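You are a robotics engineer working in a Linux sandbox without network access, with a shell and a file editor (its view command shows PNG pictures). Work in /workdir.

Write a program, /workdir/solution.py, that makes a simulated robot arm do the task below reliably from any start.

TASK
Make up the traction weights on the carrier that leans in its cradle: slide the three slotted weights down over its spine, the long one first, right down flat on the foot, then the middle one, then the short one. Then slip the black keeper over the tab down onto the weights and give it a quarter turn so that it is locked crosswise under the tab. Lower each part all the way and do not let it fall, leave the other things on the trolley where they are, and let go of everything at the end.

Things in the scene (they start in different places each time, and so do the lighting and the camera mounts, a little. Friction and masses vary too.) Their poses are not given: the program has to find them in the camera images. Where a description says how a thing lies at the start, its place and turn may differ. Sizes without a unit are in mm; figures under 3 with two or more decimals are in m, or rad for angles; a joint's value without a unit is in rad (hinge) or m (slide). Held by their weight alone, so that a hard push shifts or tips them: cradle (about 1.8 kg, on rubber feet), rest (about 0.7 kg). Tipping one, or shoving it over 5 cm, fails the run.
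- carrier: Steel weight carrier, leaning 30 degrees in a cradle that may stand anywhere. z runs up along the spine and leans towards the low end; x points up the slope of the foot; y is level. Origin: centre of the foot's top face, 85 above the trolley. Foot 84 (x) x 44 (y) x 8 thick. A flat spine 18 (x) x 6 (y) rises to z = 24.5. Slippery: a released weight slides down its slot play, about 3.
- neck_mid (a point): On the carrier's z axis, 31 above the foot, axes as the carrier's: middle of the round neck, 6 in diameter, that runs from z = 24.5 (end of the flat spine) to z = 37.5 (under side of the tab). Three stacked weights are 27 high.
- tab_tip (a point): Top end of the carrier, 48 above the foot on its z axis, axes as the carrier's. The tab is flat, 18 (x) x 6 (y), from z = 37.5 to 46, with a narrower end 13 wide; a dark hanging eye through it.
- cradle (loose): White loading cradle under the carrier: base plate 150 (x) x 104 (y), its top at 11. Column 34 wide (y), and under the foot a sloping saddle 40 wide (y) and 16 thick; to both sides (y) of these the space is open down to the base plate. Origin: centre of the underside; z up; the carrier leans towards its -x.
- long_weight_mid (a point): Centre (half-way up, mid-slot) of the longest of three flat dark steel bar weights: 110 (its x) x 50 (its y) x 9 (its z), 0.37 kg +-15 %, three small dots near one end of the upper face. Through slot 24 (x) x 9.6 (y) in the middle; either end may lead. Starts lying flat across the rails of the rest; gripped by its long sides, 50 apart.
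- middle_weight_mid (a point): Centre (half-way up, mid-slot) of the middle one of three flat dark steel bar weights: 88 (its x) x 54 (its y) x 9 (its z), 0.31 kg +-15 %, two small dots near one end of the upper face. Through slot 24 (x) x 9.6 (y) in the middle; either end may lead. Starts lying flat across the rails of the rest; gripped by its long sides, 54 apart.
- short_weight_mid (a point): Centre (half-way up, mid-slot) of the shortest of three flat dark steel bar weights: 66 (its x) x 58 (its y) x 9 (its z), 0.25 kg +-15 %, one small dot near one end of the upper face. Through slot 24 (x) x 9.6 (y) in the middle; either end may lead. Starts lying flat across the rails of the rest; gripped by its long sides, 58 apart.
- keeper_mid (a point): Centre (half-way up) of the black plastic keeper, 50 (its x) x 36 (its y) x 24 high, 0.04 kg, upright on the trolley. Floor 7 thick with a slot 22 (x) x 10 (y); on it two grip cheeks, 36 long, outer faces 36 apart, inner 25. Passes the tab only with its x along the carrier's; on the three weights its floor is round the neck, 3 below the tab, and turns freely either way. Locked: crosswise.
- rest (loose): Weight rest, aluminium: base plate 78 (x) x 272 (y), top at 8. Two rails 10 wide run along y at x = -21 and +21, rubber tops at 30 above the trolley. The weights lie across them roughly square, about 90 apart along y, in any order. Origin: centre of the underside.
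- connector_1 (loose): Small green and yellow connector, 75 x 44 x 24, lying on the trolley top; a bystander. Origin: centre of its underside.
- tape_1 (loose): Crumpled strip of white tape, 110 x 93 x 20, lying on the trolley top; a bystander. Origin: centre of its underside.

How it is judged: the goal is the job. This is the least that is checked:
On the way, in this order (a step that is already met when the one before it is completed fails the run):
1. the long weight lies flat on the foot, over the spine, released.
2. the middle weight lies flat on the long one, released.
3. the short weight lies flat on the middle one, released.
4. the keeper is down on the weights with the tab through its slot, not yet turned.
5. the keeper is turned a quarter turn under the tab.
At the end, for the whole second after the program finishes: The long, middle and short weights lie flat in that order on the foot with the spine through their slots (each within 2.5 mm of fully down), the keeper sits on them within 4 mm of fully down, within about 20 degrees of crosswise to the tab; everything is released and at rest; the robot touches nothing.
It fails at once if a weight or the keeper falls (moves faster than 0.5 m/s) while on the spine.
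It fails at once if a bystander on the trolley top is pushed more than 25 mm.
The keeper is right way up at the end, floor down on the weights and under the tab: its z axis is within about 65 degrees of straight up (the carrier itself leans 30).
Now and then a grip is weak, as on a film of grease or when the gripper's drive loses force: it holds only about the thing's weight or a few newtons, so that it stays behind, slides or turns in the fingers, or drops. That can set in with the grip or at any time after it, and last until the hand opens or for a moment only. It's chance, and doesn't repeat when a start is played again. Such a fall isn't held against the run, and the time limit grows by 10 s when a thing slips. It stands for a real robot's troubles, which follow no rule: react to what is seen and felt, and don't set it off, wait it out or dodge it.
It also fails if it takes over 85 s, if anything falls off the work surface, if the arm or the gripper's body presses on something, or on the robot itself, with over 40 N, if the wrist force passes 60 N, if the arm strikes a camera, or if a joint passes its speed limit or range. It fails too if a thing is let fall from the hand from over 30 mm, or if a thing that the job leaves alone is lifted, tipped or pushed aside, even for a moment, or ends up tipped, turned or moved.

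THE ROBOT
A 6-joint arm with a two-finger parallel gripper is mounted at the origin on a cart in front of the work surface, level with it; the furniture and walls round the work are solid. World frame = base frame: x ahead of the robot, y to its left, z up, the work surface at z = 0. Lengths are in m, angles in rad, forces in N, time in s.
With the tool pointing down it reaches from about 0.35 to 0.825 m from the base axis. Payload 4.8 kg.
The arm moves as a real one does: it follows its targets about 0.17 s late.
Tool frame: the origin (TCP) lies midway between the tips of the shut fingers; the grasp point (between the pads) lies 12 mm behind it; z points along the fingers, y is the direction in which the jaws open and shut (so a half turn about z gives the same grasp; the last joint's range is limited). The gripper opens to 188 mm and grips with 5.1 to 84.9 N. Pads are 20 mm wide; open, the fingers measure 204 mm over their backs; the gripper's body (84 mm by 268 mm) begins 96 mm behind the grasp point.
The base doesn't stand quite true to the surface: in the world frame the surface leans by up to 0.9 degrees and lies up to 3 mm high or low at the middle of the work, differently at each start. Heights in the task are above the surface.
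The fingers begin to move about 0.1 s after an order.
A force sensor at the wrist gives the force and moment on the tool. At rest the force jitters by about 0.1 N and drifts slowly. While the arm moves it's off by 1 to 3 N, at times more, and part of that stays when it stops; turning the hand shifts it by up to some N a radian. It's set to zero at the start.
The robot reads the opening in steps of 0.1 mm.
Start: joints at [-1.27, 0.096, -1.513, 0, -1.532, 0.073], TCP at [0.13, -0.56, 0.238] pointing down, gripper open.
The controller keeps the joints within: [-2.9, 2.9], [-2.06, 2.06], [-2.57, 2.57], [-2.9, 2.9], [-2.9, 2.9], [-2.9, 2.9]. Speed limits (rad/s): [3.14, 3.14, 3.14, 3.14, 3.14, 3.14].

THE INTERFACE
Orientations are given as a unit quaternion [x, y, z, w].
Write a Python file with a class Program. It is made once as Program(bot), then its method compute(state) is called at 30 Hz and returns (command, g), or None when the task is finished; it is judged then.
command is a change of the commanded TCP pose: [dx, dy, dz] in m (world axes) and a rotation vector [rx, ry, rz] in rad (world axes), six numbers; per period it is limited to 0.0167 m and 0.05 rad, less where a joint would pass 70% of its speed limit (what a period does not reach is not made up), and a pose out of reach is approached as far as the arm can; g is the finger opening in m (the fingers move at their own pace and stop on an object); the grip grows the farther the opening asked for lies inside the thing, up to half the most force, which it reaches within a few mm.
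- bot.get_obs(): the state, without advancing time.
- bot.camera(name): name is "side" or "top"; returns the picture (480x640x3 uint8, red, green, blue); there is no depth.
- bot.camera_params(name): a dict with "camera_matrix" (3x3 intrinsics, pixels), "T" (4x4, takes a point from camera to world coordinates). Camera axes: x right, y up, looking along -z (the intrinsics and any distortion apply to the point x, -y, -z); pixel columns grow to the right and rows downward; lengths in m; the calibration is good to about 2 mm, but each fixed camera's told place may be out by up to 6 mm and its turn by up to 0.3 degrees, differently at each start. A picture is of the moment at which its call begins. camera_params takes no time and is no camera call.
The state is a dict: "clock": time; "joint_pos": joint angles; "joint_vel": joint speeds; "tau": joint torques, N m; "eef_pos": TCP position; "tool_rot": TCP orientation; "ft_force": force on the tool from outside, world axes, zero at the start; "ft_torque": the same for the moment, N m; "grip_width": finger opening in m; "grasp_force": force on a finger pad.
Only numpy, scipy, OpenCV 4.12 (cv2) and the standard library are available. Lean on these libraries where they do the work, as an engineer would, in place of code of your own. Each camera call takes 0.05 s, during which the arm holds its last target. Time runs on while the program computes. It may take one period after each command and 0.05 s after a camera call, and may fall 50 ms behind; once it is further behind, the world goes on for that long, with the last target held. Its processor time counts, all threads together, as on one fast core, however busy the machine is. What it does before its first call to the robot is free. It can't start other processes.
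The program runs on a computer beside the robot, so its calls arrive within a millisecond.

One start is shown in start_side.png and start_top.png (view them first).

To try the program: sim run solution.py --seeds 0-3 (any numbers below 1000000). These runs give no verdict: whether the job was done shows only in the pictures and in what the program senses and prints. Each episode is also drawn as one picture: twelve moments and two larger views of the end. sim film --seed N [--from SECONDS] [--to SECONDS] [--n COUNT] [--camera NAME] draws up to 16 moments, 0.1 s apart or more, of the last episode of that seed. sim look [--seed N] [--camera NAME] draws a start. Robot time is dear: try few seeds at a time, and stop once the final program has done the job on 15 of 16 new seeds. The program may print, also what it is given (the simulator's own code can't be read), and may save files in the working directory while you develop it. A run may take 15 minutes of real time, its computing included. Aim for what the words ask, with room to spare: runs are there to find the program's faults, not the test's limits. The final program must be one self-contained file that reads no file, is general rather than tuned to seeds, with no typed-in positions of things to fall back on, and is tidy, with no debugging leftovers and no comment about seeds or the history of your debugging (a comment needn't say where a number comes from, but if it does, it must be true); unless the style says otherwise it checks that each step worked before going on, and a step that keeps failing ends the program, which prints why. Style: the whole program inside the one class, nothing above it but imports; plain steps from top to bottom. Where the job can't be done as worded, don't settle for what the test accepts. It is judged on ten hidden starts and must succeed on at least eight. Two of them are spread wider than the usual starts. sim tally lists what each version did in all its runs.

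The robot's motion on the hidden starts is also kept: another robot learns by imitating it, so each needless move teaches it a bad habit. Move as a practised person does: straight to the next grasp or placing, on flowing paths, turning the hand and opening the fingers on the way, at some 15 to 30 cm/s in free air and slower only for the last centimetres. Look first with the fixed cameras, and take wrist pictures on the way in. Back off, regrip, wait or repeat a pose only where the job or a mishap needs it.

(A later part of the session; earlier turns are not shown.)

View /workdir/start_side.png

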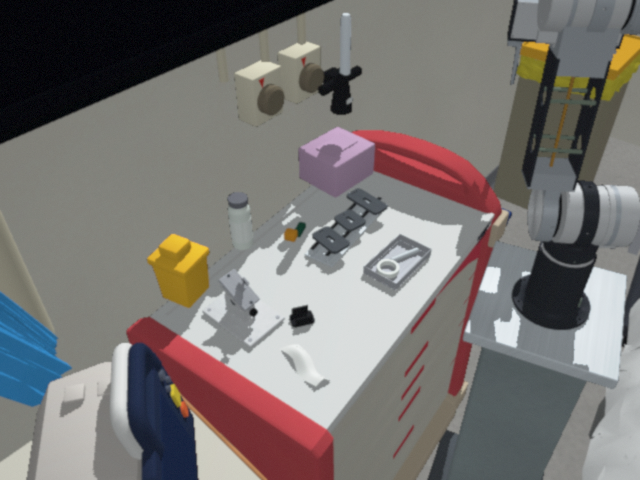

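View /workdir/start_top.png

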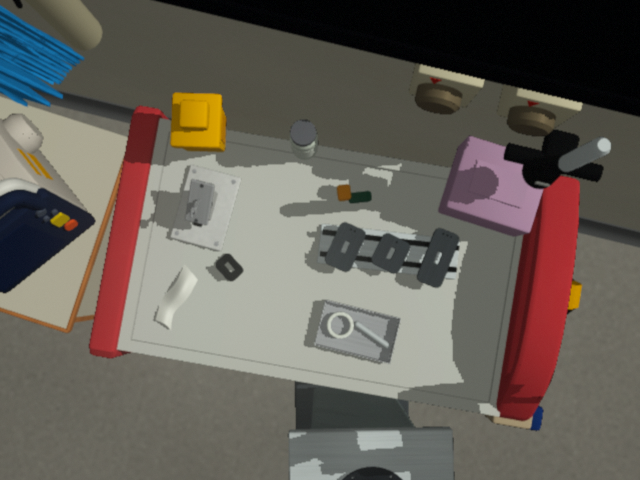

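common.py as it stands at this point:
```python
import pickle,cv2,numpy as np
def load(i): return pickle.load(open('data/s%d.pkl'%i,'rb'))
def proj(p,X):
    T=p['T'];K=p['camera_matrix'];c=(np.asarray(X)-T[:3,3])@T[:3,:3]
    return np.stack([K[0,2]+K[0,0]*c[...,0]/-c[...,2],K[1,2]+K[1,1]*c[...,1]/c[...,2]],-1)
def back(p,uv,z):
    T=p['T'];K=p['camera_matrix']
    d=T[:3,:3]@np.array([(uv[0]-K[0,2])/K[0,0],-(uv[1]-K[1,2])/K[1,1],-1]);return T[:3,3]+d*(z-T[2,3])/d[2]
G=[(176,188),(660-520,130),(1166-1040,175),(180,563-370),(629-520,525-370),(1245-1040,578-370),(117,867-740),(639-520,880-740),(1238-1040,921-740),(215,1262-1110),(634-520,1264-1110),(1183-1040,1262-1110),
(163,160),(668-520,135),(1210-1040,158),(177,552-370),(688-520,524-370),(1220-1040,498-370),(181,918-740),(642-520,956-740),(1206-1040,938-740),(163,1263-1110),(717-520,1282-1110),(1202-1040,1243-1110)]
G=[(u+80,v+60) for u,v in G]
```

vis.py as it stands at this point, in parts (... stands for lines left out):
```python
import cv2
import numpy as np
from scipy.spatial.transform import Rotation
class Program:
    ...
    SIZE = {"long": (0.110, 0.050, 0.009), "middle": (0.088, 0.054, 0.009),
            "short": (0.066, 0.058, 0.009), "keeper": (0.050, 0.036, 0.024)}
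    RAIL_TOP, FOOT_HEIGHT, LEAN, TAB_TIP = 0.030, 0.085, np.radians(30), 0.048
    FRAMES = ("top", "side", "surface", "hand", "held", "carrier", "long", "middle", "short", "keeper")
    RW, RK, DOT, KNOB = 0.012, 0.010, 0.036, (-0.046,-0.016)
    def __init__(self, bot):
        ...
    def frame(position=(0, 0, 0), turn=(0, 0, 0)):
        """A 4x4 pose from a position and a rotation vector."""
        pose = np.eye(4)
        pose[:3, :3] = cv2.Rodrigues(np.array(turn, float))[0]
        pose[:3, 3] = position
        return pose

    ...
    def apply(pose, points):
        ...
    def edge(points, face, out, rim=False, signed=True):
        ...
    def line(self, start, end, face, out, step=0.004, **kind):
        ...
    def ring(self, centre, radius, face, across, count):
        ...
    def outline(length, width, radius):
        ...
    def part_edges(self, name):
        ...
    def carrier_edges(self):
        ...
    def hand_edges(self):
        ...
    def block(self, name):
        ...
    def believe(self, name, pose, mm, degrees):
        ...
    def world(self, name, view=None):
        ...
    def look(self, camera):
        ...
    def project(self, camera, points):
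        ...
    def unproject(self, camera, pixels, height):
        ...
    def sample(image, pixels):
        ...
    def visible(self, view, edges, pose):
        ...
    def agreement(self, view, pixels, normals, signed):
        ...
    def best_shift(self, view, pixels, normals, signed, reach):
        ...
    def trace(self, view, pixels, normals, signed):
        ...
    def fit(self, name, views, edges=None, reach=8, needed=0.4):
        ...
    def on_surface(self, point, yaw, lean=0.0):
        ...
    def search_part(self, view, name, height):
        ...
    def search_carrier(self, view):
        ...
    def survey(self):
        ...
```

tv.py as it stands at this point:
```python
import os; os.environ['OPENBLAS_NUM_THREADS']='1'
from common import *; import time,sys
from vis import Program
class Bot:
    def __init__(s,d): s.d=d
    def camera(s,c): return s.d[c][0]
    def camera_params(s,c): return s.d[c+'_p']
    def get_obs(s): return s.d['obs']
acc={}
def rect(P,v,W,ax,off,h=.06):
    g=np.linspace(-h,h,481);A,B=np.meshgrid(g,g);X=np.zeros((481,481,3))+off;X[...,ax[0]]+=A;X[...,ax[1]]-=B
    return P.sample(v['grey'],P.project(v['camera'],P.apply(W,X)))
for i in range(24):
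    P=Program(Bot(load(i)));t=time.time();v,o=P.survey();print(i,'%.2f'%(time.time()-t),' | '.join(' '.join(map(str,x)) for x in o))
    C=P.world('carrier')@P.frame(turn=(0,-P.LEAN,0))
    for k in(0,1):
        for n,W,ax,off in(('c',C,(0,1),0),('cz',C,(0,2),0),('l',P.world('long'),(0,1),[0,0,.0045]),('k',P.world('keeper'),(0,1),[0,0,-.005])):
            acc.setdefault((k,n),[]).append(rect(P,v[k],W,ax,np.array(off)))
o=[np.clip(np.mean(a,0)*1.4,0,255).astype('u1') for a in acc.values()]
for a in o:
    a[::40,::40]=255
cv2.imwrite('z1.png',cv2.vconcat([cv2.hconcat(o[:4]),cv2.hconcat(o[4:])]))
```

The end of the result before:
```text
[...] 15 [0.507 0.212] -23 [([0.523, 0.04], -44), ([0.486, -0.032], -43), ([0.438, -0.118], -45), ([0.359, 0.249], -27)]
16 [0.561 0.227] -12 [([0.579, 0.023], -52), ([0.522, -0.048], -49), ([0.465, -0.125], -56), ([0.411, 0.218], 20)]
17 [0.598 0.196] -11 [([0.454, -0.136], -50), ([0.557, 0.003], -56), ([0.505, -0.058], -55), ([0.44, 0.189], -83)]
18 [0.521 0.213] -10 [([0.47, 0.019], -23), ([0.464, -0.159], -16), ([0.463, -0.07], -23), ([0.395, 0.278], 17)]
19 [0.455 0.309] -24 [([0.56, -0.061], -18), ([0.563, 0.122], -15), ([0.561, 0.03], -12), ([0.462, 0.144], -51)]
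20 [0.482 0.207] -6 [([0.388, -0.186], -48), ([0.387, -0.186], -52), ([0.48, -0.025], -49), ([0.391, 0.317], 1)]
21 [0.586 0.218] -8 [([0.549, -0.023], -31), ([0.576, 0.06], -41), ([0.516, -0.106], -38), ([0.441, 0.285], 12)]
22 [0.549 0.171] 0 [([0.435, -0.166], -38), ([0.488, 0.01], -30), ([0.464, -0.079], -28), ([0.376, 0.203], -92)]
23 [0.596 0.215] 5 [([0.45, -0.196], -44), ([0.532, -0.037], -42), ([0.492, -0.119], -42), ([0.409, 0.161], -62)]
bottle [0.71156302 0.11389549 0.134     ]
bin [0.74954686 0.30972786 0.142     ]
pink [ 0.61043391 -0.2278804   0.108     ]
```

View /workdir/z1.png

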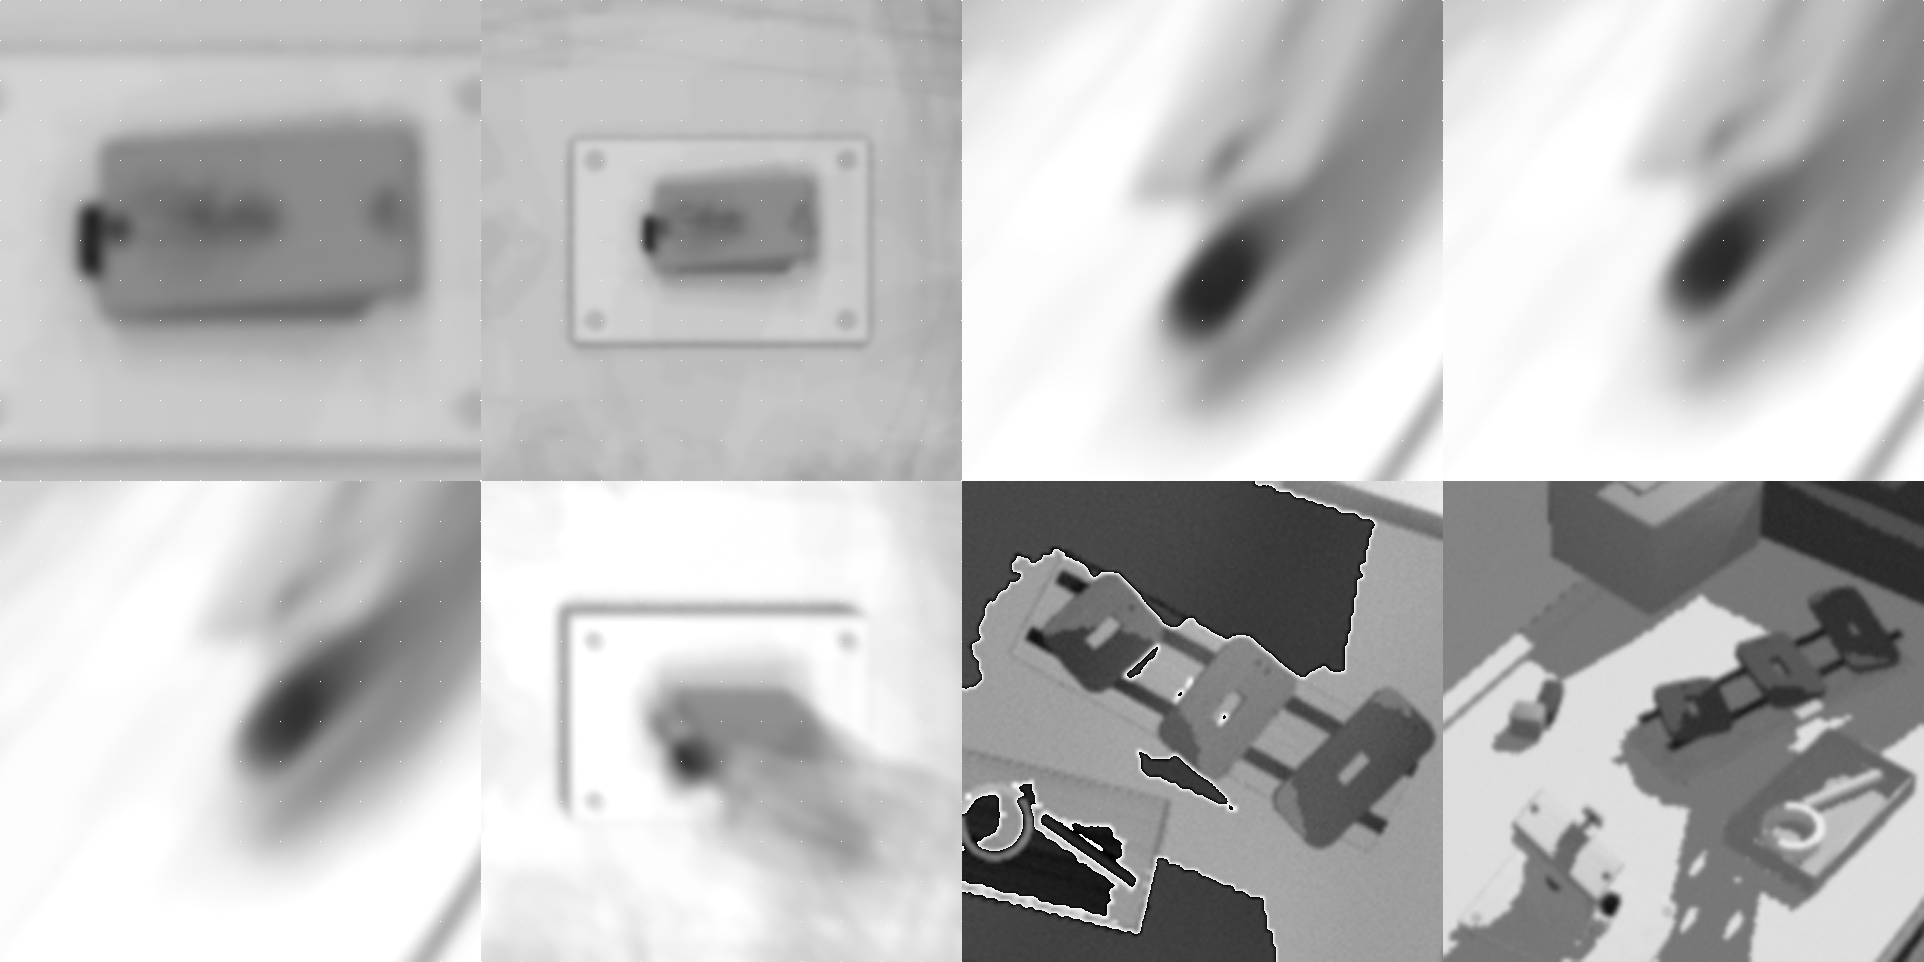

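```bash
cd /workdir; cat > solution.py <<'E'
import itertools

import cv2
import numpy as np
from scipy.spatial.transform import Rotation


class Program:
    """Stacks three slotted weights on a leaning carrier and locks them with the keeper.

    Edge models of the things and of the hand's own body are fitted to the pictures of both cameras.
    One Kalman filter holds all poses, so every sight of the hand also corrects the cameras' told places.
    The steps of the job are generators that yield one command per period.
    """

    # Length, width and height of the parts, in the order in which they go on.
    SIZE = {"long": (0.110, 0.050, 0.009), "middle": (0.088, 0.054, 0.009),
            "short": (0.066, 0.058, 0.009), "keeper": (0.050, 0.036, 0.024)}
    WEIGHTS = ("long", "middle", "short")
    SEAT = {"long": 0.0, "middle": 0.009, "short": 0.018, "keeper": 0.027}  # under side above the foot
    RAIL_TOP, FOOT_HEIGHT, TAB_TIP, FOOT_DOT, LEAN = 0.030, 0.085, 0.048, 0.036, np.radians(30)
    FRAMES = ("top", "side", "surface", "hand", "held", "carrier", "long", "middle", "short", "keeper")
    PERIOD, LAG = 1 / 30, 0.17
    TRIES = 4

    def __init__(self, bot):
        cv2.setNumThreads(1)
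        self.bot = bot
        self.edges = {name: self.part_edges(name) for name in self.SIZE}
        self.edges.update(carrier=self.carrier_edges(), hand=self.hand_edges())

        self.pose, self.lens, self.cov = {}, {}, np.eye(6 * len(self.FRAMES))
        for camera in ("top", "side"):
            params = bot.camera_params(camera)
            self.lens[camera] = np.array(params["camera_matrix"])
            self.believe(camera, np.array(params["T"]), [3.5] * 3, [0.17] * 3)
        self.believe("surface", self.frame((0.55, 0, 0)), [0.01, 0.01, 2], [0.4, 0.4, 0.01])

        self.state = bot.get_obs()
        self.base = self.goal = self.sent = self.tool(self.state)
        self.moves, self.track, self.forces = [], [], []
        self.trim = np.zeros(6)
        self.opening = self.state["grip_width"]
        self.steps = self.job()

    def compute(self, state):
        self.state = state
        self.forces = self.forces[-7:] + [np.array(state["ft_force"])]
        try:
            return next(self.steps, None)
        except RuntimeError as reason:
            print("Stopped:", reason)
            return None

    # ------------------------------------------------------------------ the job

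    def job(self):
        self.survey()
        for name in self.SIZE:
            for _ in range(self.TRIES):
                trouble = ((yield from self.pick(name))
                           or (yield from self.carry(name))
                           or (yield from self.thread(name)))
                if not trouble:
                    break
                print(f"{name}: {trouble}")
                raise RuntimeError(trouble)
            if name == "keeper":
                yield from self.lock()
            yield from self.release(name)
        yield from self.follow()

    def survey(self):
        """Finds the parts and the carrier before the arm comes into view."""
        views = self.look()
        found = [self.part_candidates(views[0], name, self.RAIL_TOP) for name in self.WEIGHTS]
        rows = [row for row in itertools.product(*found) if self.lie_in_a_row([pose for _, pose in row])]
        if not rows:
            raise RuntimeError("no row of three weights is in sight")
        row = max(rows, key=lambda row: sum(score for score, _ in row))
        keeper = max(self.part_candidates(views[0], "keeper", 0.0), key=lambda item: item[0])
        poses = [pose for _, pose in (*row, keeper)] + [self.find_carrier(views)]
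        for name, pose in zip((*self.SIZE, "carrier"), poses):
            self.believe(name, np.linalg.inv(self.pose["surface"]) @ pose, [10, 10, 0.2], [0.1, 0.1, 5])
            if not (self.fit(name, views) or self.fit(name, views[:1])):
                raise RuntimeError(f"cannot make out '{name}' in the pictures")

    def pick(self, name):
        """Flows in over the part, checks the cameras against the hand on the way, comes down and grips."""
        width = self.SIZE[name][1]
        self.opening = width + 0.022
        above = self.grasp_pose(name)
        above[2, 3] = 0.14
        self.move(above)
        if name == "long":
            yield from self.follow(0.7)
            yield from self.sight_hand()
        yield from self.follow(0.7)
        self.move(self.grasp_pose(name) @ self.frame((0, 0, -0.025)), speed=0.13)
        yield from self.follow(0.45)
        yield from self.sight_hand()
        self.move(self.grasp_pose(name), seconds=1.0)
        free = self.force(8)
        if not (yield from self.follow(stop=lambda: self.force()[2] - free[2] > 6)):
            self.halt()
            self.move(self.goal @ self.frame((0, 0, -0.001)), seconds=0.2)
        yield from self.settle()

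        self.opening = width - 0.012
        for _ in range(25):
            yield self.command()
            if self.state["grasp_force"] > 25:
                break
        if not self.holding(name):
            return "the fingers did not close on it"
        self.take_in_hand(name)
        return None

    def carry(self, name):
        """Lifts the part, leans it over the tab and measures on the way how it sits in the fingers."""
        def lost():
            return not self.holding(name)

        hover = self.place_pose(name, self.TAB_TIP + 0.022)
        lifted = self.goal.copy()
        lifted[2, 3] = hover[2, 3] + 0.005
        near = np.linalg.norm(hover[:2, 3] - lifted[:2, 3]) < 0.2
        self.move(lifted, seconds=0.8 if near else 1.1)
        if (yield from self.follow(0.55 if near else 0.25, lost)):
            self.move(hover)
            yield from self.follow(1.0, lost)
        if lost():
            return "it slipped from the fingers"
        yield from self.sight_hand(name)
        return None

    def thread(self, name):
        """Lowers the part over the tab and down the spine until it bears on what is beneath."""
        self.move(self.place_pose(name, self.TAB_TIP + 0.006), seconds=0.5)
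        yield from self.follow(0.6)
        height = yield from self.press_down(name)
        if not self.holding(name):
            return "it slipped from the fingers"
        if height is None or abs(height - self.SEAT[name]) > 0.003:
            return "it did not come to rest where it should"
        return None

    def press_down(self, name):
        """Creeps down the spine, giving way sideways. Returns the height at which the part met resistance."""
        axes = self.spine()[:3, :3]
        free = self.force(8)
        while self.holding(name):
            push = (self.force() - free) @ axes
            if push[2] > 4:
                self.halt()
                return self.height(name, self.tool(self.state))
            left = self.height(name, self.goal) - self.SEAT[name]
            if left < -0.007:
                return None
            sideways = np.clip(0.002 * (push[:2] - np.clip(push[:2], -2.5, 2.5)), -0.006, 0.006)
            speed = np.interp(left, (0.001, 0.006), (0.010, 0.030))
            self.nudge(axes @ np.r_[sideways, -speed] * self.PERIOD)
            yield self.command()
        return None

    def lock(self):
        """Turns the keeper a quarter turn about the neck, just clear of the weights."""
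        spine = self.spine()
        seated = np.linalg.inv(spine) @ self.goal
        turn = np.copysign(np.pi / 2, self.state["joint_pos"][5])
        self.move(spine @ self.frame((0, 0, 0.0005), (0, 0, turn)) @ seated, seconds=1.8)
        yield from self.follow()
        yield from self.settle()

    def release(self, name):
        """Opens the fingers and draws the hand back along the spine."""
        self.opening = self.SIZE[name][1] + 0.022
        for _ in range(20):
            yield self.command()
            if self.state["grip_width"] > self.opening - 0.01:
                break
        spine = self.spine()
        clear = np.linalg.inv(spine) @ self.goal
        clear[2, 3] = self.TAB_TIP + 0.035
        self.move(spine @ clear, speed=0.12)
        yield from self.follow(0.6)

    # ------------------------------------------------------------------ poses for the hand

    def spine(self):
        """The carrier's own frame in the world."""
        return self.world("carrier") @ self.frame(turn=(0, -self.LEAN, 0))

    def grasp_pose(self, name):
        """Fingers across the part's long sides, turned the nearer way to the carrier."""
        part = self.world(name)
        if part[:3, 0] @ self.world("carrier")[:3, 0] < 0:
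            part = part @ self.frame(turn=(0, 0, np.pi))
        tips = -0.001 if name == "keeper" else -0.003
        return part @ self.frame((0, 0, tips), (np.pi, 0, 0))

    def take_in_hand(self, name):
        """The jaws centre and square the part; along the pads it stays where it lay."""
        held = np.linalg.inv(self.tool(self.state)) @ self.world(name)
        pitch = np.arctan2(held[0, 2], -held[2, 2])
        held = self.frame(held[:3, 3] * (1, 0, 1), (0, -pitch, 0)) @ self.frame(turn=(np.pi, 0, 0))
        self.believe("held", held, [1.5, 0.2, 0.5], [0.2, 1, 0.3])

    def place_pose(self, name, height, offset=(0, 0)):
        """The tool pose that holds the part's under side this high on the spine."""
        centre = (*offset, height + self.SIZE[name][2] / 2)
        return self.spine() @ self.frame(centre) @ np.linalg.inv(self.pose["held"])

    def height(self, name, tool):
        """How high on the spine the held part's under side is with the tool at this pose."""
        return (np.linalg.inv(self.spine()) @ tool @ self.pose["held"])[2, 3] - self.SIZE[name][2] / 2

    def holding(self, name):
        return abs(self.state["grip_width"] - self.SIZE[name][1]) < 0.003

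    def force(self, periods=2):
        return np.mean(self.forces[-periods:], axis=0)

    # ------------------------------------------------------------------ motion

    def move(self, pose, speed=0.21, seconds=None):
        """Starts a smooth move to the pose. It adds to moves still under way, which rounds the corners."""
        step = self.difference(pose, self.goal)
        seconds = seconds or max(np.linalg.norm(step[:3]) / speed, np.linalg.norm(step[3:]) / 0.85, 0.4)
        self.moves.append({"step": step, "rate": self.PERIOD / seconds, "done": 0.0})
        self.goal = pose

    def nudge(self, shift):
        self.base, self.goal = self.frame(shift) @ self.base, self.frame(shift) @ self.goal

    def halt(self):
        """Drops all moves and stays where the hand is."""
        self.moves = []
        self.base = self.goal = self.tool(self.state)

    def follow(self, share=1.0, stop=lambda: False):
        """Runs until the newest move has used this share of its time. False if stopped before."""
        while self.moves and (share == 1.0 or self.moves[-1]["done"] < share):
            if stop():
                return False
            yield self.command()
        return True

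    def settle(self):
        """Lets the arm catch up with its target."""
        for _ in range(10):
            miss = self.difference(self.goal, self.tool(self.state))
            if not self.moves and np.linalg.norm(miss[:3]) < 0.001 and np.linalg.norm(miss[3:]) < 0.02:
                return
            yield self.command()

    def command(self):
        """Advances the moves by one period and returns the command for it."""
        wanted = self.base
        for move in self.moves:
            move["done"] = min(1.0, move["done"] + move["rate"])
            wanted = self.displaced(wanted, move["step"] * np.sin(move["done"] * np.pi / 2) ** 2)
        while self.moves and self.moves[0]["done"] == 1.0:
            self.base = self.displaced(self.base, self.moves.pop(0)["step"])

        # While the hand is slow and free, the arm's standing error is trimmed away.
        clock = self.state["clock"]
        self.track = self.track[-11:] + [(clock, wanted)]
        recent = np.array([self.difference(pose, wanted) for _, pose in self.track])
        if np.abs(recent[-8:, :3]).max() < 0.025 and np.abs(recent[-8:, 3:]).max() < 0.05:
            times = [time for time, _ in self.track]
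            due = self.displaced(wanted, np.array([np.interp(clock - self.LAG, times, axis) for axis in recent.T]))
            self.trim += 0.08 * self.difference(due, self.tool(self.state))

        step = self.difference(self.displaced(wanted, self.trim), self.sent)
        step /= max(1.0, np.linalg.norm(step[:3]) / 0.016, np.linalg.norm(step[3:]) / 0.049)
        self.sent = self.displaced(self.sent, step)
        return step, self.opening

    # ------------------------------------------------------------------ finding things

    def part_candidates(self, view, name, floor):
        """The likeliest (score, pose) of a part lying flat at this height, from the top picture."""
        cell, corner, shape = 0.003, np.array([0.22, -0.46]), (200, 340)
        height = floor + self.SIZE[name][2] / 2
        grid = np.dstack([*(np.indices(shape) * cell + corner[:, None, None]), np.full(shape, height)])
        plan = np.log(self.sample(cv2.GaussianBlur(view["grey"], (0, 0), 0.8), self.project("top", grid)) + 10)
        slope = np.dstack(np.gradient(plan))
        slope /= np.linalg.norm(slope, axis=2, keepdims=True) + 0.04

        outline = self.edges[name][self.edges[name][:, 5] > 0.5]
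        half = int(np.hypot(*self.SIZE[name][:2]) / 2 / cell) + 1
        yaws, scores = np.radians(np.arange(-90, 90, 7.5)), []
        for yaw in yaws:
            turn = self.frame(turn=(0, 0, yaw))[:2, :2].T
            cells = np.rint(outline[:, :2] @ turn / cell).astype(int) + half
            template = np.zeros((2 * half + 1, 2 * half + 1, 2), np.float32)
            np.add.at(template, tuple(cells.T), outline[:, 6:8] @ turn)
            scores.append(cv2.matchTemplate(slope, template, cv2.TM_CCORR))
        best, yaw_of = np.max(scores, axis=0), yaws[np.argmax(scores, axis=0)]

        found = []
        for _ in range(6):
            j, i = cv2.minMaxLoc(best)[3]
            cv2.circle(best, (j, i), 8, 0, -1)
            poses = [self.frame(grid[i + half, j + half], (0, 0, yaw_of[i, j] + extra))
                     for extra in np.radians([-6, -3, 0, 3, 6])]
            found.append(max(((self.match(view, self.edges[name], pose, 2), pose) for pose in poses),
                             key=lambda item: item[0]))
        return found

    @staticmethod
    def lie_in_a_row(poses):
        gaps = sorted(np.linalg.norm(a[:3, 3] - b[:3, 3]) for a, b in itertools.combinations(poses, 2))
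        return gaps[0] > 0.06 and gaps[1] < 0.125 and gaps[2] > 0.9 * (gaps[0] + gaps[1])

    def find_carrier(self, views):
        """Tries every small dark spot in the top picture as the dot at the high end of the foot."""
        grey = views[0]["grey"]
        contrast = cv2.erode(grey, cv2.circle(np.zeros((9, 9), np.uint8), (4, 4), 3, 1)) / (grey + 10)
        spots = np.argwhere((contrast == cv2.dilate(contrast, np.ones((5, 5)))) & (contrast > 0.95))[:, ::-1]
        dot = self.FOOT_DOT * np.array([np.cos(self.LEAN), 0, np.sin(self.LEAN)])
        spots = spots[np.argsort(-contrast[spots[:, 1], spots[:, 0]])[:300]]
        dots = self.unproject("top", spots, self.FOOT_HEIGHT + dot[2])

        edges = np.vstack([self.edges["carrier"], self.cradle_edges()])
        upward = edges[edges[:, 5] > 0.5]
        found = []
        for yaw in np.radians(np.arange(-180, 180, 3)):
            turn = self.frame(turn=(0, 0, yaw))[:3, :3].T
            points = dots[:, None] + (upward[:, :3] - dot) @ turn
            normals = upward[:, 6:9] @ turn @ self.pose["top"][:3, :2] * (1, -1)
            scores = self.agreement(views[0], self.project("top", points), normals, upward[:, 10])
            found.append((scores.max(), self.frame(dots[scores.argmax()] - dot @ turn, (0, 0, yaw))))
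        found.sort(key=lambda item: -item[0])
        return max((pose for _, pose in found[:12]),
                   key=lambda pose: self.match(views[0], edges, pose, 1) + self.match(views[1], edges, pose, 10))

    def sight_hand(self, holding=None):
        """Fits the hand's body, and the part in it, in a picture from each camera."""
        for camera in ("side", "top"):
            view = self.picture(camera)
            self.believe("hand", np.eye(4), [0.4] * 3, [0.05] * 3)
            self.fit("hand", [view], needed=0.25)
            yield self.command()
        if holding:
            self.fit("held", [view], self.edges[holding])
            yield self.command()

    # ------------------------------------------------------------------ fitting edges

    def look(self):
        return [self.picture("top"), self.picture("side")]

    def picture(self, camera):
        state = self.bot.get_obs()
        grey = cv2.cvtColor(self.bot.camera(camera), cv2.COLOR_RGB2GRAY).astype(np.float32)
        level = 8 * (cv2.blur(grey, (5, 5)) + 10)
        slope = cv2.merge([cv2.Sobel(grey, -1, 1, 0) / level, cv2.Sobel(grey, -1, 0, 1) / level])
        return {"camera": camera, "grey": grey, "slope": slope, "tool": self.tool(state), "gap": state["grip_width"]}

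    def block(self, name):
        first = 6 * self.FRAMES.index(name)
        return slice(first, first + 6)

    def believe(self, name, pose, mm, degrees):
        """Starts a frame afresh at this pose, with these standard deviations along and about its axes."""
        block = self.block(name)
        self.pose[name] = pose
        self.cov[block, :] = self.cov[:, block] = 0
        self.cov[block, block] = np.diag(np.r_[np.multiply(mm, 1e-3), np.radians(degrees)] ** 2)

    def world(self, name, view=None):
        return (view["tool"] if name in ("hand", "held") else self.pose["surface"]) @ self.pose[name]

    def fit(self, name, views, edges=None, needed=0.35):
        """Iterated Kalman update of a thing, the surface and the cameras. Undone if the edges are not there."""
        edges = self.edges[name] if edges is None else edges
        start, prior = dict(self.pose), np.linalg.inv(self.cov)
        change = np.zeros(len(prior))
        for iteration in range(6):
            rows, misses, weights = [], [], []
            for view in views:
                pose = self.world(name, view)
                points, pixels, normals, reverse = self.visible(view, edges, pose)
                if len(points) < 12:
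                    self.pose = start
                    return False
                row = self.sensitivity(name, view, points, pixels, normals)
                shift = np.zeros(2)
                if iteration == 0:
                    spread = np.sqrt(((row @ self.cov) * row).sum(1).max())
                    shift = self.best_shift(view, pixels, normals, reverse, int(min(3 * spread + 1, 10)))[1]
                offset, weight = self.trace(view, pixels + shift, normals, reverse)
                rows.append(row)
                misses.append(offset + normals @ shift)
                weights.append(weight / (1 + (offset / (1.5 if iteration < 2 else 0.6)) ** 2))
            row, miss, weight = np.vstack(rows), np.concatenate(misses), 1.5 * np.concatenate(weights)
            information = prior + (row.T * weight) @ row
            change += np.linalg.solve(information, row.T @ (weight * miss) - prior @ change)
            for key in start:
                self.pose[key] = start[key] @ self.frame(*change[self.block(key)].reshape(2, 3))
        self.quality = [round(float(weight.mean()), 2) for weight in weights], round(float(change @ prior @ change), 1)
        if min(weight.mean() for weight in weights) < needed or change @ prior @ change > 40:
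            self.pose = start
            return False
        self.cov = np.linalg.inv(information)
        return True

    def sensitivity(self, name, view, points, pixels, normals):
        """How far each edge point moves along its normal in the picture with each number in the filter."""
        camera = view["camera"]
        nudged = self.project(camera, points[:, None] + 1e-4 * np.eye(3)) - pixels[:, None]
        gradient = (nudged * normals[:, None]).sum(2) / 1e-4
        movers = [(name, self.world(name, view), 1), (camera, self.pose[camera], -1)]
        if name not in ("hand", "held"):
            movers.append(("surface", self.pose["surface"], 1))
        rows = np.zeros((len(points), len(self.cov)))
        for mover, pose, sign in movers:
            moment = np.cross(points - pose[:3, 3], gradient)
            rows[:, self.block(mover)] = sign * np.c_[gradient @ pose[:3, :3], moment @ pose[:3, :3]]
        return rows

    def visible(self, view, edges, pose):
        """The edge points that the camera sees: places, pixels, normals in the picture and reverse shares."""
        camera, turn = view["camera"], pose[:3, :3].T
        points, face, out = edges[:, :3] @ turn + pose[:3, 3], edges[:, 3:6] @ turn, edges[:, 6:9] @ turn
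        sight = self.pose[camera][:3, 3] - points
        sight /= np.linalg.norm(sight, axis=1, keepdims=True)
        facing, beyond = (face * sight).sum(1), (out * sight).sum(1)
        pixels = self.project(camera, points)
        seen = (facing > np.where(edges[:, 9] > 0, 0, 0.2)) & ((beyond < 0) | (beyond >= edges[:, 9]))
        seen &= np.all((pixels > 4) & (pixels < (636, 476)), axis=1) & ~self.behind_hand(view, points, sight)
        along = self.project(camera, points + 1e-3 * np.cross(face, out)) - pixels
        normals = along[:, ::-1] * (-1, 1) / (np.linalg.norm(along, axis=1, keepdims=True) + 1e-12)
        return points[seen], pixels[seen], normals[seen], edges[seen, 10]

    @staticmethod
    def behind_hand(view, points, sight):
        """Which lines of sight pass through the hand's body or its fingers."""
        tool, jaw = view["tool"], view["gap"] / 2
        start, ray = (points + 0.002 * sight - tool[:3, 3]) @ tool[:3, :3], sight @ tool[:3, :3] + 1e-9
        boxes = np.array([[(-0.025, -0.1335, -0.2215), (0.025, 0.1335, -0.1252)],
                          [(-0.014, jaw - 0.002, -0.125), (0.014, jaw + 0.012, 0.003)],
                          [(-0.014, -jaw - 0.012, -0.125), (0.014, -jaw + 0.002, 0.003)]])
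        crossings = (boxes[:, :, None] - start) / ray
        enter, leave = crossings.min(1).max(2), crossings.max(1).min(2)
        return np.any((enter < leave) & (leave > 0.005), axis=0)

    def match(self, view, edges, pose, reach):
        """How well a model at this pose agrees with the picture, if it may shift by some pixels."""
        _, pixels, normals, reverse = self.visible(view, edges, pose)
        return self.best_shift(view, pixels, normals, reverse, reach)[0] if len(pixels) >= 12 else 0.0

    def best_shift(self, view, pixels, normals, reverse, reach):
        shifts = np.indices((2 * reach + 1,) * 2).reshape(2, -1).T - reach
        scores = self.agreement(view, pixels + shifts[:, None], normals, reverse)
        return scores.max(), shifts[scores.argmax()]

    def agreement(self, view, pixels, normals, reverse):
        """Mean edge strength, up to 1, for each row of pixels."""
        slope = self.sample(view["slope"], pixels)
        slope = slope[..., 0] * normals[:, 0] + slope[..., 1] * normals[:, 1]
        slope /= np.abs(slope) + 0.04
        return np.maximum(slope, -reverse * slope).mean(1)

    def trace(self, view, pixels, normals, reverse):
        """Distance along each normal to the nearest strong edge, and how far to trust it."""
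        steps = np.arange(-3, 3.1, 0.5)
        grey = self.sample(view["grey"], pixels[:, None] + steps[:, None] * normals[:, None])
        rise = grey[:, 2:] - grey[:, :-2]
        rise = np.maximum(rise, -reverse[:, None] * rise)
        before, peak, after = rise[:, :-2], rise[:, 1:-1], rise[:, 2:]
        merit = peak * (peak >= before) * (peak > after) * np.exp(-steps[2:-2] ** 2 / 4)
        pick = np.arange(len(pixels)), merit.argmax(1)
        before, peak, after = before[pick], peak[pick], after[pick]
        offset = steps[2:-2][pick[1]] + 0.25 * (after - before) / np.maximum(2 * peak - before - after, 1e-3)
        weight = np.clip((peak - 2) / (0.08 * grey.mean(1) + 1), 0, 1) * (merit[pick] > 0)
        return np.clip(offset, -3, 3), weight

    # ------------------------------------------------------------------ edge models

    @staticmethod
    def edge(points, face, out, band=0.0, reverse=0.0):
        """Rows of an edge model: point, normal of its face, direction from dark to light, band, reverse.

        band: the edge is left out while the face beyond it shows less squarely than this
        (0 for a mark on a face, 1 for an edge that only counts in the silhouette).
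        reverse: how much the edge counts if it is found with dark and light exchanged.
        """
        rows = np.zeros((len(points), 11))
        rows[:, :3], rows[:, 3:6], rows[:, 6:9], rows[:, 9], rows[:, 10] = points, face, out, band, reverse
        return rows

    def line(self, start, end, face, out, step=0.004, **kind):
        count = max(2, round(np.linalg.norm(np.subtract(end, start)) / step))
        return self.edge(np.linspace(start, end, 2 * count + 1)[1::2], face, out, **kind)

    def ring(self, centre, radius, face, count=8):
        angle, across = np.linspace(0, 2 * np.pi, count, endpoint=False)[:, None], np.array([0, 1, 0])
        out = np.cos(angle) * across + np.sin(angle) * np.cross(face, across)
        return self.edge(centre + radius * out, face, out)

    @staticmethod
    def outline(length, width, radius):
        """Points and outward normals round a rectangle with rounded corners."""
        a, b = length / 2 - radius, width / 2 - radius
        rows = [(x, b + radius, 0, 0, 1, 0) for x in np.arange(0.002, a, 0.004)]
        rows += [(a + radius, y, 0, 1, 0, 0) for y in np.arange(0.002, b, 0.004)]
        for angle in np.radians([15, 35, 55, 75]) if radius > 0.005 else ():
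            rows.append((a + radius * np.cos(angle), b + radius * np.sin(angle), 0, np.cos(angle), np.sin(angle), 0))
        rows = np.vstack([np.array(rows) * (i, j, 1, i, j, 1) for i in (1, -1) for j in (1, -1)])
        return rows[:, :3], rows[:, 3:]

    def part_edges(self, name):
        x, y, z = np.eye(3)
        length, width, height = self.SIZE[name]
        keeper = name == "keeper"
        points, out = self.outline(length, width, 0.010 if keeper else 0.012)
        slot, inward = self.outline(*((0.022, 0.010) if keeper else (0.024, 0.0096)), 0.001)
        points, out = np.vstack([points, slot]) - height / 2 * z, np.vstack([out, -inward])
        kind = {"band": 1, "reverse": 0 if keeper else 0.6}
        upper = self.edge(points + (0.007 if keeper else height) * z, z, out, **kind)
        rows = [self.edge(points, out, -z, **kind)]
        if keeper:
            upper = upper[(np.abs(upper[:, 0]) > 0.019) | (np.abs(upper[:, 1]) < 0.012)]
            for s in (1, -1):
                rows.append(self.line((-0.017, s * 0.018, 0.012), (0.017, s * 0.018, 0.012), z, s * y, **kind))
        return np.vstack(rows + [upper])

    def carrier_edges(self):
        """The foot with its two dots, in an upright frame at the carrier's origin."""
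        x, y, z = np.eye(3)
        points, out = self.outline(0.084, 0.044, 0.003)
        rows = np.vstack([self.edge(points, z, out, band=0.35, reverse=1),
                          self.edge(points - 0.008 * z, out, -z, band=1, reverse=1),
                          self.ring(self.FOOT_DOT * x, 0.003, z, 12), self.ring(-self.FOOT_DOT * x, 0.003, z, 12)])
        rows[:, :9] = (rows[:, :9].reshape(-1, 3) @ self.frame(turn=(0, -self.LEAN, 0))[:3, :3].T).reshape(-1, 9)
        return rows

    def cradle_edges(self):
        """The base plate and the black knob at the low end, in the same frame."""
        x, y, z = np.eye(3)
        points, out = self.outline(0.150, 0.104, 0.003)
        return np.vstack([self.edge(points - 0.074 * z, z, out, reverse=1)[::3],
                          self.ring(np.array([-0.039, 0, -0.044]), 0.009, -x, 24),
                          self.line((-0.040, -0.008, -0.044), (-0.040, 0.008, -0.044), z, -x, 0.001)])

    def hand_edges(self):
        """The hand's grey body against its black end caps and black bottom plate, in the tool frame."""
        x, y, z = np.eye(3)
        side, grey, cap, low, skirt, high = 0.025, 0.1284, 0.1335, -0.1252, -0.1317, -0.2215
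        rows = []
        for s in (1, -1):
            rows += [self.line((-0.021, s * grey, high), (0.021, s * grey, high), -z, -s * y),
                     self.line((-0.021, s * cap, low), (0.021, s * cap, low), s * y, z, band=1)]
            for t in (1, -1):
                a = t * side
                rows += [self.line((a, s * grey, -0.138), (a, s * grey, -0.216), t * x, -s * y, 0.008),
                         self.line((a, s * 0.120, skirt), (a, s * 0.035, skirt), t * x, -z, 0.008),
                         self.line((a, s * cap, -0.130), (a, s * cap, -0.216), s * y, t * x, 0.008, band=1),
                         self.line((a, s * 0.124, high), (a, s * 0.085, high), -z, t * x, band=1, reverse=1)]
        return np.vstack(rows)

    # ------------------------------------------------------------------ geometry

    @staticmethod
    def frame(position=(0, 0, 0), turn=(0, 0, 0)):
        """A 4x4 pose from a position and a rotation vector."""
        pose = np.eye(4)
        pose[:3, :3], pose[:3, 3] = cv2.Rodrigues(np.array(turn, float))[0], position
        return pose

    def tool(self, state):
        return self.frame(state["eef_pos"], Rotation.from_quat(state["tool_rot"]).as_rotvec())

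    @staticmethod
    def difference(pose, origin):
        """The shift and the rotation vector, in world axes, that take origin to pose."""
        turn = Rotation.from_matrix(pose[:3, :3] @ origin[:3, :3].T).as_rotvec()
        return np.r_[pose[:3, 3] - origin[:3, 3], turn]

    def displaced(self, pose, step):
        moved = self.frame(turn=step[3:]) @ pose
        moved[:3, 3] = pose[:3, 3] + step[:3]
        return moved

    def project(self, camera, points):
        pose, lens = self.pose[camera], self.lens[camera]
        local = (points - pose[:3, 3]) @ pose[:3, :3]
        return local[..., :2] / local[..., 2:] * (-lens[0, 0], lens[1, 1]) + lens[:2, 2]

    def unproject(self, camera, pixels, height):
        pose, lens = self.pose[camera], self.lens[camera]
        rays = np.c_[(pixels - lens[:2, 2]) / (lens[0, 0], -lens[1, 1]), -np.ones(len(pixels))] @ pose[:3, :3].T
        return pose[:3, 3] + rays * (height - pose[2, 3]) / rays[:, 2:]

    @staticmethod
    def sample(image, pixels):
        return cv2.remap(image, pixels.astype(np.float32), None, cv2.INTER_LINEAR)
E
cat > tv.py <<'E'
import os; os.environ['OPENBLAS_NUM_THREADS']='1'
from common import *; import time,sys,glob
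from solution import Program
class Bot:
    def __init__(s,d): s.d=d
    def camera(s,c): return s.d[c][0]
    def camera_params(s,c): return s.d[c+'_p']
    def get_obs(s): return s.d['obs']
class P2(Program):
    def fit(s,name,*a,**k):
        r=super().fit(name,*a,**k); s.out.append('%s%s %s %s'%(name[0],'' if r else ' FAIL',*s.quality)); return r
def draw(P,v,items,sc=3):
    I=cv2.cvtColor(cv2.resize(np.clip(v['grey']*1.2,0,255).astype('u1'),None,fx=sc,fy=sc,interpolation=cv2.INTER_CUBIC),cv2.COLOR_GRAY2BGR)
    for e,W in items:
        for u in P.visible(v,e,W)[1]: cv2.circle(I,tuple(np.rint((u*sc+(sc-1)/2)*16).astype(int)),12,(0,0,255),-1,cv2.LINE_AA,4)
    return I
if __name__=='__main__':
  for i in range(int(sys.argv[1]),int(sys.argv[2])):
    P=P2(Bot(load(i)));P.out=[];t=time.time()
    try:P.survey()
    except RuntimeError as e: print(i,e,P.out);continue
    C=P.world('carrier');print(i,'%.2f'%(time.time()-t),np.round(C[:2,3],3),round(np.degrees(np.arctan2(C[1,0],C[0,0])),1),' | '.join(P.out))
E
python3 tv.py 0 24
```

```text
0 0.74 [0.512 0.222] -25.0 l [0.89, 0.61] 4.7 | m [0.87, 0.57] 1.4 | s [0.71, 0.57] 1.5 | k [0.81, 0.58] 2.0 | c [0.64, 0.67] 1.3
1 0.72 [0.596 0.263] 12.3 l [0.77, 0.61] 2.5 | m [0.83, 0.52] 2.1 | s [0.76, 0.54] 0.5 | k [0.9, 0.69] 1.5 | c [0.63, 0.74] 0.2
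2 0.71 [0.532 0.302] -2.0 l [0.82, 0.64] 3.6 | m [0.81, 0.59] 2.7 | s [0.79, 0.56] 5.6 | k [0.84, 0.56] 1.2 | c [0.65, 0.63] 2.6
3 0.73 [0.486 0.203] -2.2 l [0.88, 0.63] 0.6 | m [0.77, 0.63] 2.4 | s [0.89, 0.6] 0.6 | k [0.89, 0.57] 1.5 | c [0.59, 0.63] 0.7
4 0.73 [0.588 0.318] -2.4 l [0.88, 0.57] 1.4 | m [0.89, 0.54] 1.4 | s [0.87, 0.58] 3.6 | k [0.88, 0.58] 2.2 | c [0.66, 0.61] 1.2
5 0.72 [0.466 0.149] -14.7 l [0.84, 0.59] 1.3 | m [0.82, 0.57] 1.3 | s [0.81, 0.58] 2.5 | k [0.91, 0.6] 1.2 | c [0.71, 0.59] 1.2
6 0.70 [0.61  0.318] -9.1 l [0.84, 0.68] 1.5 | m [0.83, 0.65] 0.9 | s [0.77, 0.65] 2.1 | k [0.89, 0.62] 0.7 | c [0.62, 0.56] 1.6
7 0.72 [0.581 0.29 ] -16.8 l [0.8, 0.59] 1.5 | m [0.66, 0.52] 0.6 | s [0.7, 0.56] 0.6 | k [0.92, 0.62] 0.7 | c [0.65, 0.61] 2.2
8 0.71 [0.521 0.158] -20.1 l [0.9, 0.64] 2.6 | m [0.86, 0.63] 1.5 | s [0.88, 0.62] 0.7 | k [0.94, 0.61] 0.4 | c [0.72, 0.6] 0.4
9 0.71 [0.575 0.152] 5.7 l [0.87, 0.69] 4.3 | m [0.82, 0.5] 1.7 | s [0.75, 0.55] 3.3 | k [0.91, 0.61] 1.2 | c [0.68, 0.56] 5.1
10 0.71 [0.568 0.309] -19.5 l [0.79, 0.52] 2.3 | m [0.8, 0.58] 0.9 | s [0.77, 0.5] 2.3 | k [0.83, 0.67] 1.4 | c [0.65, 0.61] 0.3
11 0.65 [0.585 0.275] -24.3 l [0.89, 0.59] 5.8 | m [0.84, 0.57] 1.7 | s [0.8, 0.58] 2.2 | k [0.88, 0.72] 1.0 | c [0.45, 0.49] 1.9
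12 0.70 [0.551 0.233] -18.9 l [0.7, 0.65] 2.4 | m [0.73, 0.63] 1.6 | s [0.8, 0.61] 1.1 | k [0.88, 0.66] 6.3 | c [0.66, 0.57] 4.1
13 0.69 [0.592 0.266] -15.3 l [0.64, 0.6] 3.9 | m [0.67, 0.6] 1.6 | s [0.87, 0.58] 2.2 | k [0.84, 0.74] 0.7 | c [0.66, 0.58] 0.8
14 0.71 [0.574 0.222] 9.1 l [0.83, 0.62] 1.6 | m [0.81, 0.58] 1.2 | s [0.75, 0.63] 1.1 | k [0.9, 0.72] 0.9 | c [0.7, 0.7] 0.5
15 0.71 [0.508 0.211] -23.3 l [0.77, 0.6] 2.2 | m [0.78, 0.6] 1.3 | s [0.78, 0.6] 1.1 | k [0.96, 0.71] 1.1 | c [0.6, 0.63] 1.2
16 0.71 [0.56  0.226] -11.8 l [0.74, 0.61] 2.9 | m [0.83, 0.59] 2.0 | s [0.78, 0.7] 1.3 | k [0.9, 0.64] 0.5 | c [0.69, 0.66] 0.6
17 0.69 [0.596 0.198] -10.7 l [0.81, 0.61] 3.2 | m [0.73, 0.67] 1.2 | s [0.63, 0.69] 0.9 | k [0.8, 0.63] 1.6 | c [0.69, 0.64] 2.0
18 0.70 [0.521 0.214] -10.2 l [0.84, 0.63] 1.7 | m [0.72, 0.56] 0.8 | s [0.78, 0.6] 1.2 | k [0.88, 0.55] 1.8 | c [0.57, 0.67] 1.1
19 0.72 [0.454 0.31 ] -23.5 l [0.64, 0.56] 2.7 | m [0.77, 0.58] 1.4 | s [0.67, 0.62] 1.3 | k [0.9, 0.7] 2.4 | c [0.62, 0.66] 0.6
20 0.65 [0.481 0.206] -5.2 l [0.81, 0.65] 2.5 | m [0.76, 0.66] 0.4 | s [0.81, 0.68] 1.2 | k [0.85, 0.6] 4.0 | c [0.57, 0.39] 1.9
21 0.71 [0.587 0.221] -8.4 l [0.76, 0.56] 5.8 | m [0.66, 0.64] 2.7 | s [0.74, 0.69] 1.1 | k [0.82, 0.54] 0.9 | c [0.64, 0.57] 4.5
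22 0.71 [0.548 0.172] 0.4 l [0.8, 0.63] 1.2 | m [0.77, 0.54] 2.0 | s [0.84, 0.58] 0.5 | k [0.84, 0.77] 0.4 | c [0.77, 0.61] 0.6
23 0.63 [0.597 0.215] 5.0 l [0.85, 0.65] 1.3 | m [0.83, 0.62] 3.8 | s [0.82, 0.61] 0.1 | k [0.9, 0.71] 1.4 | c [0.61, 0.52] 0.4
```

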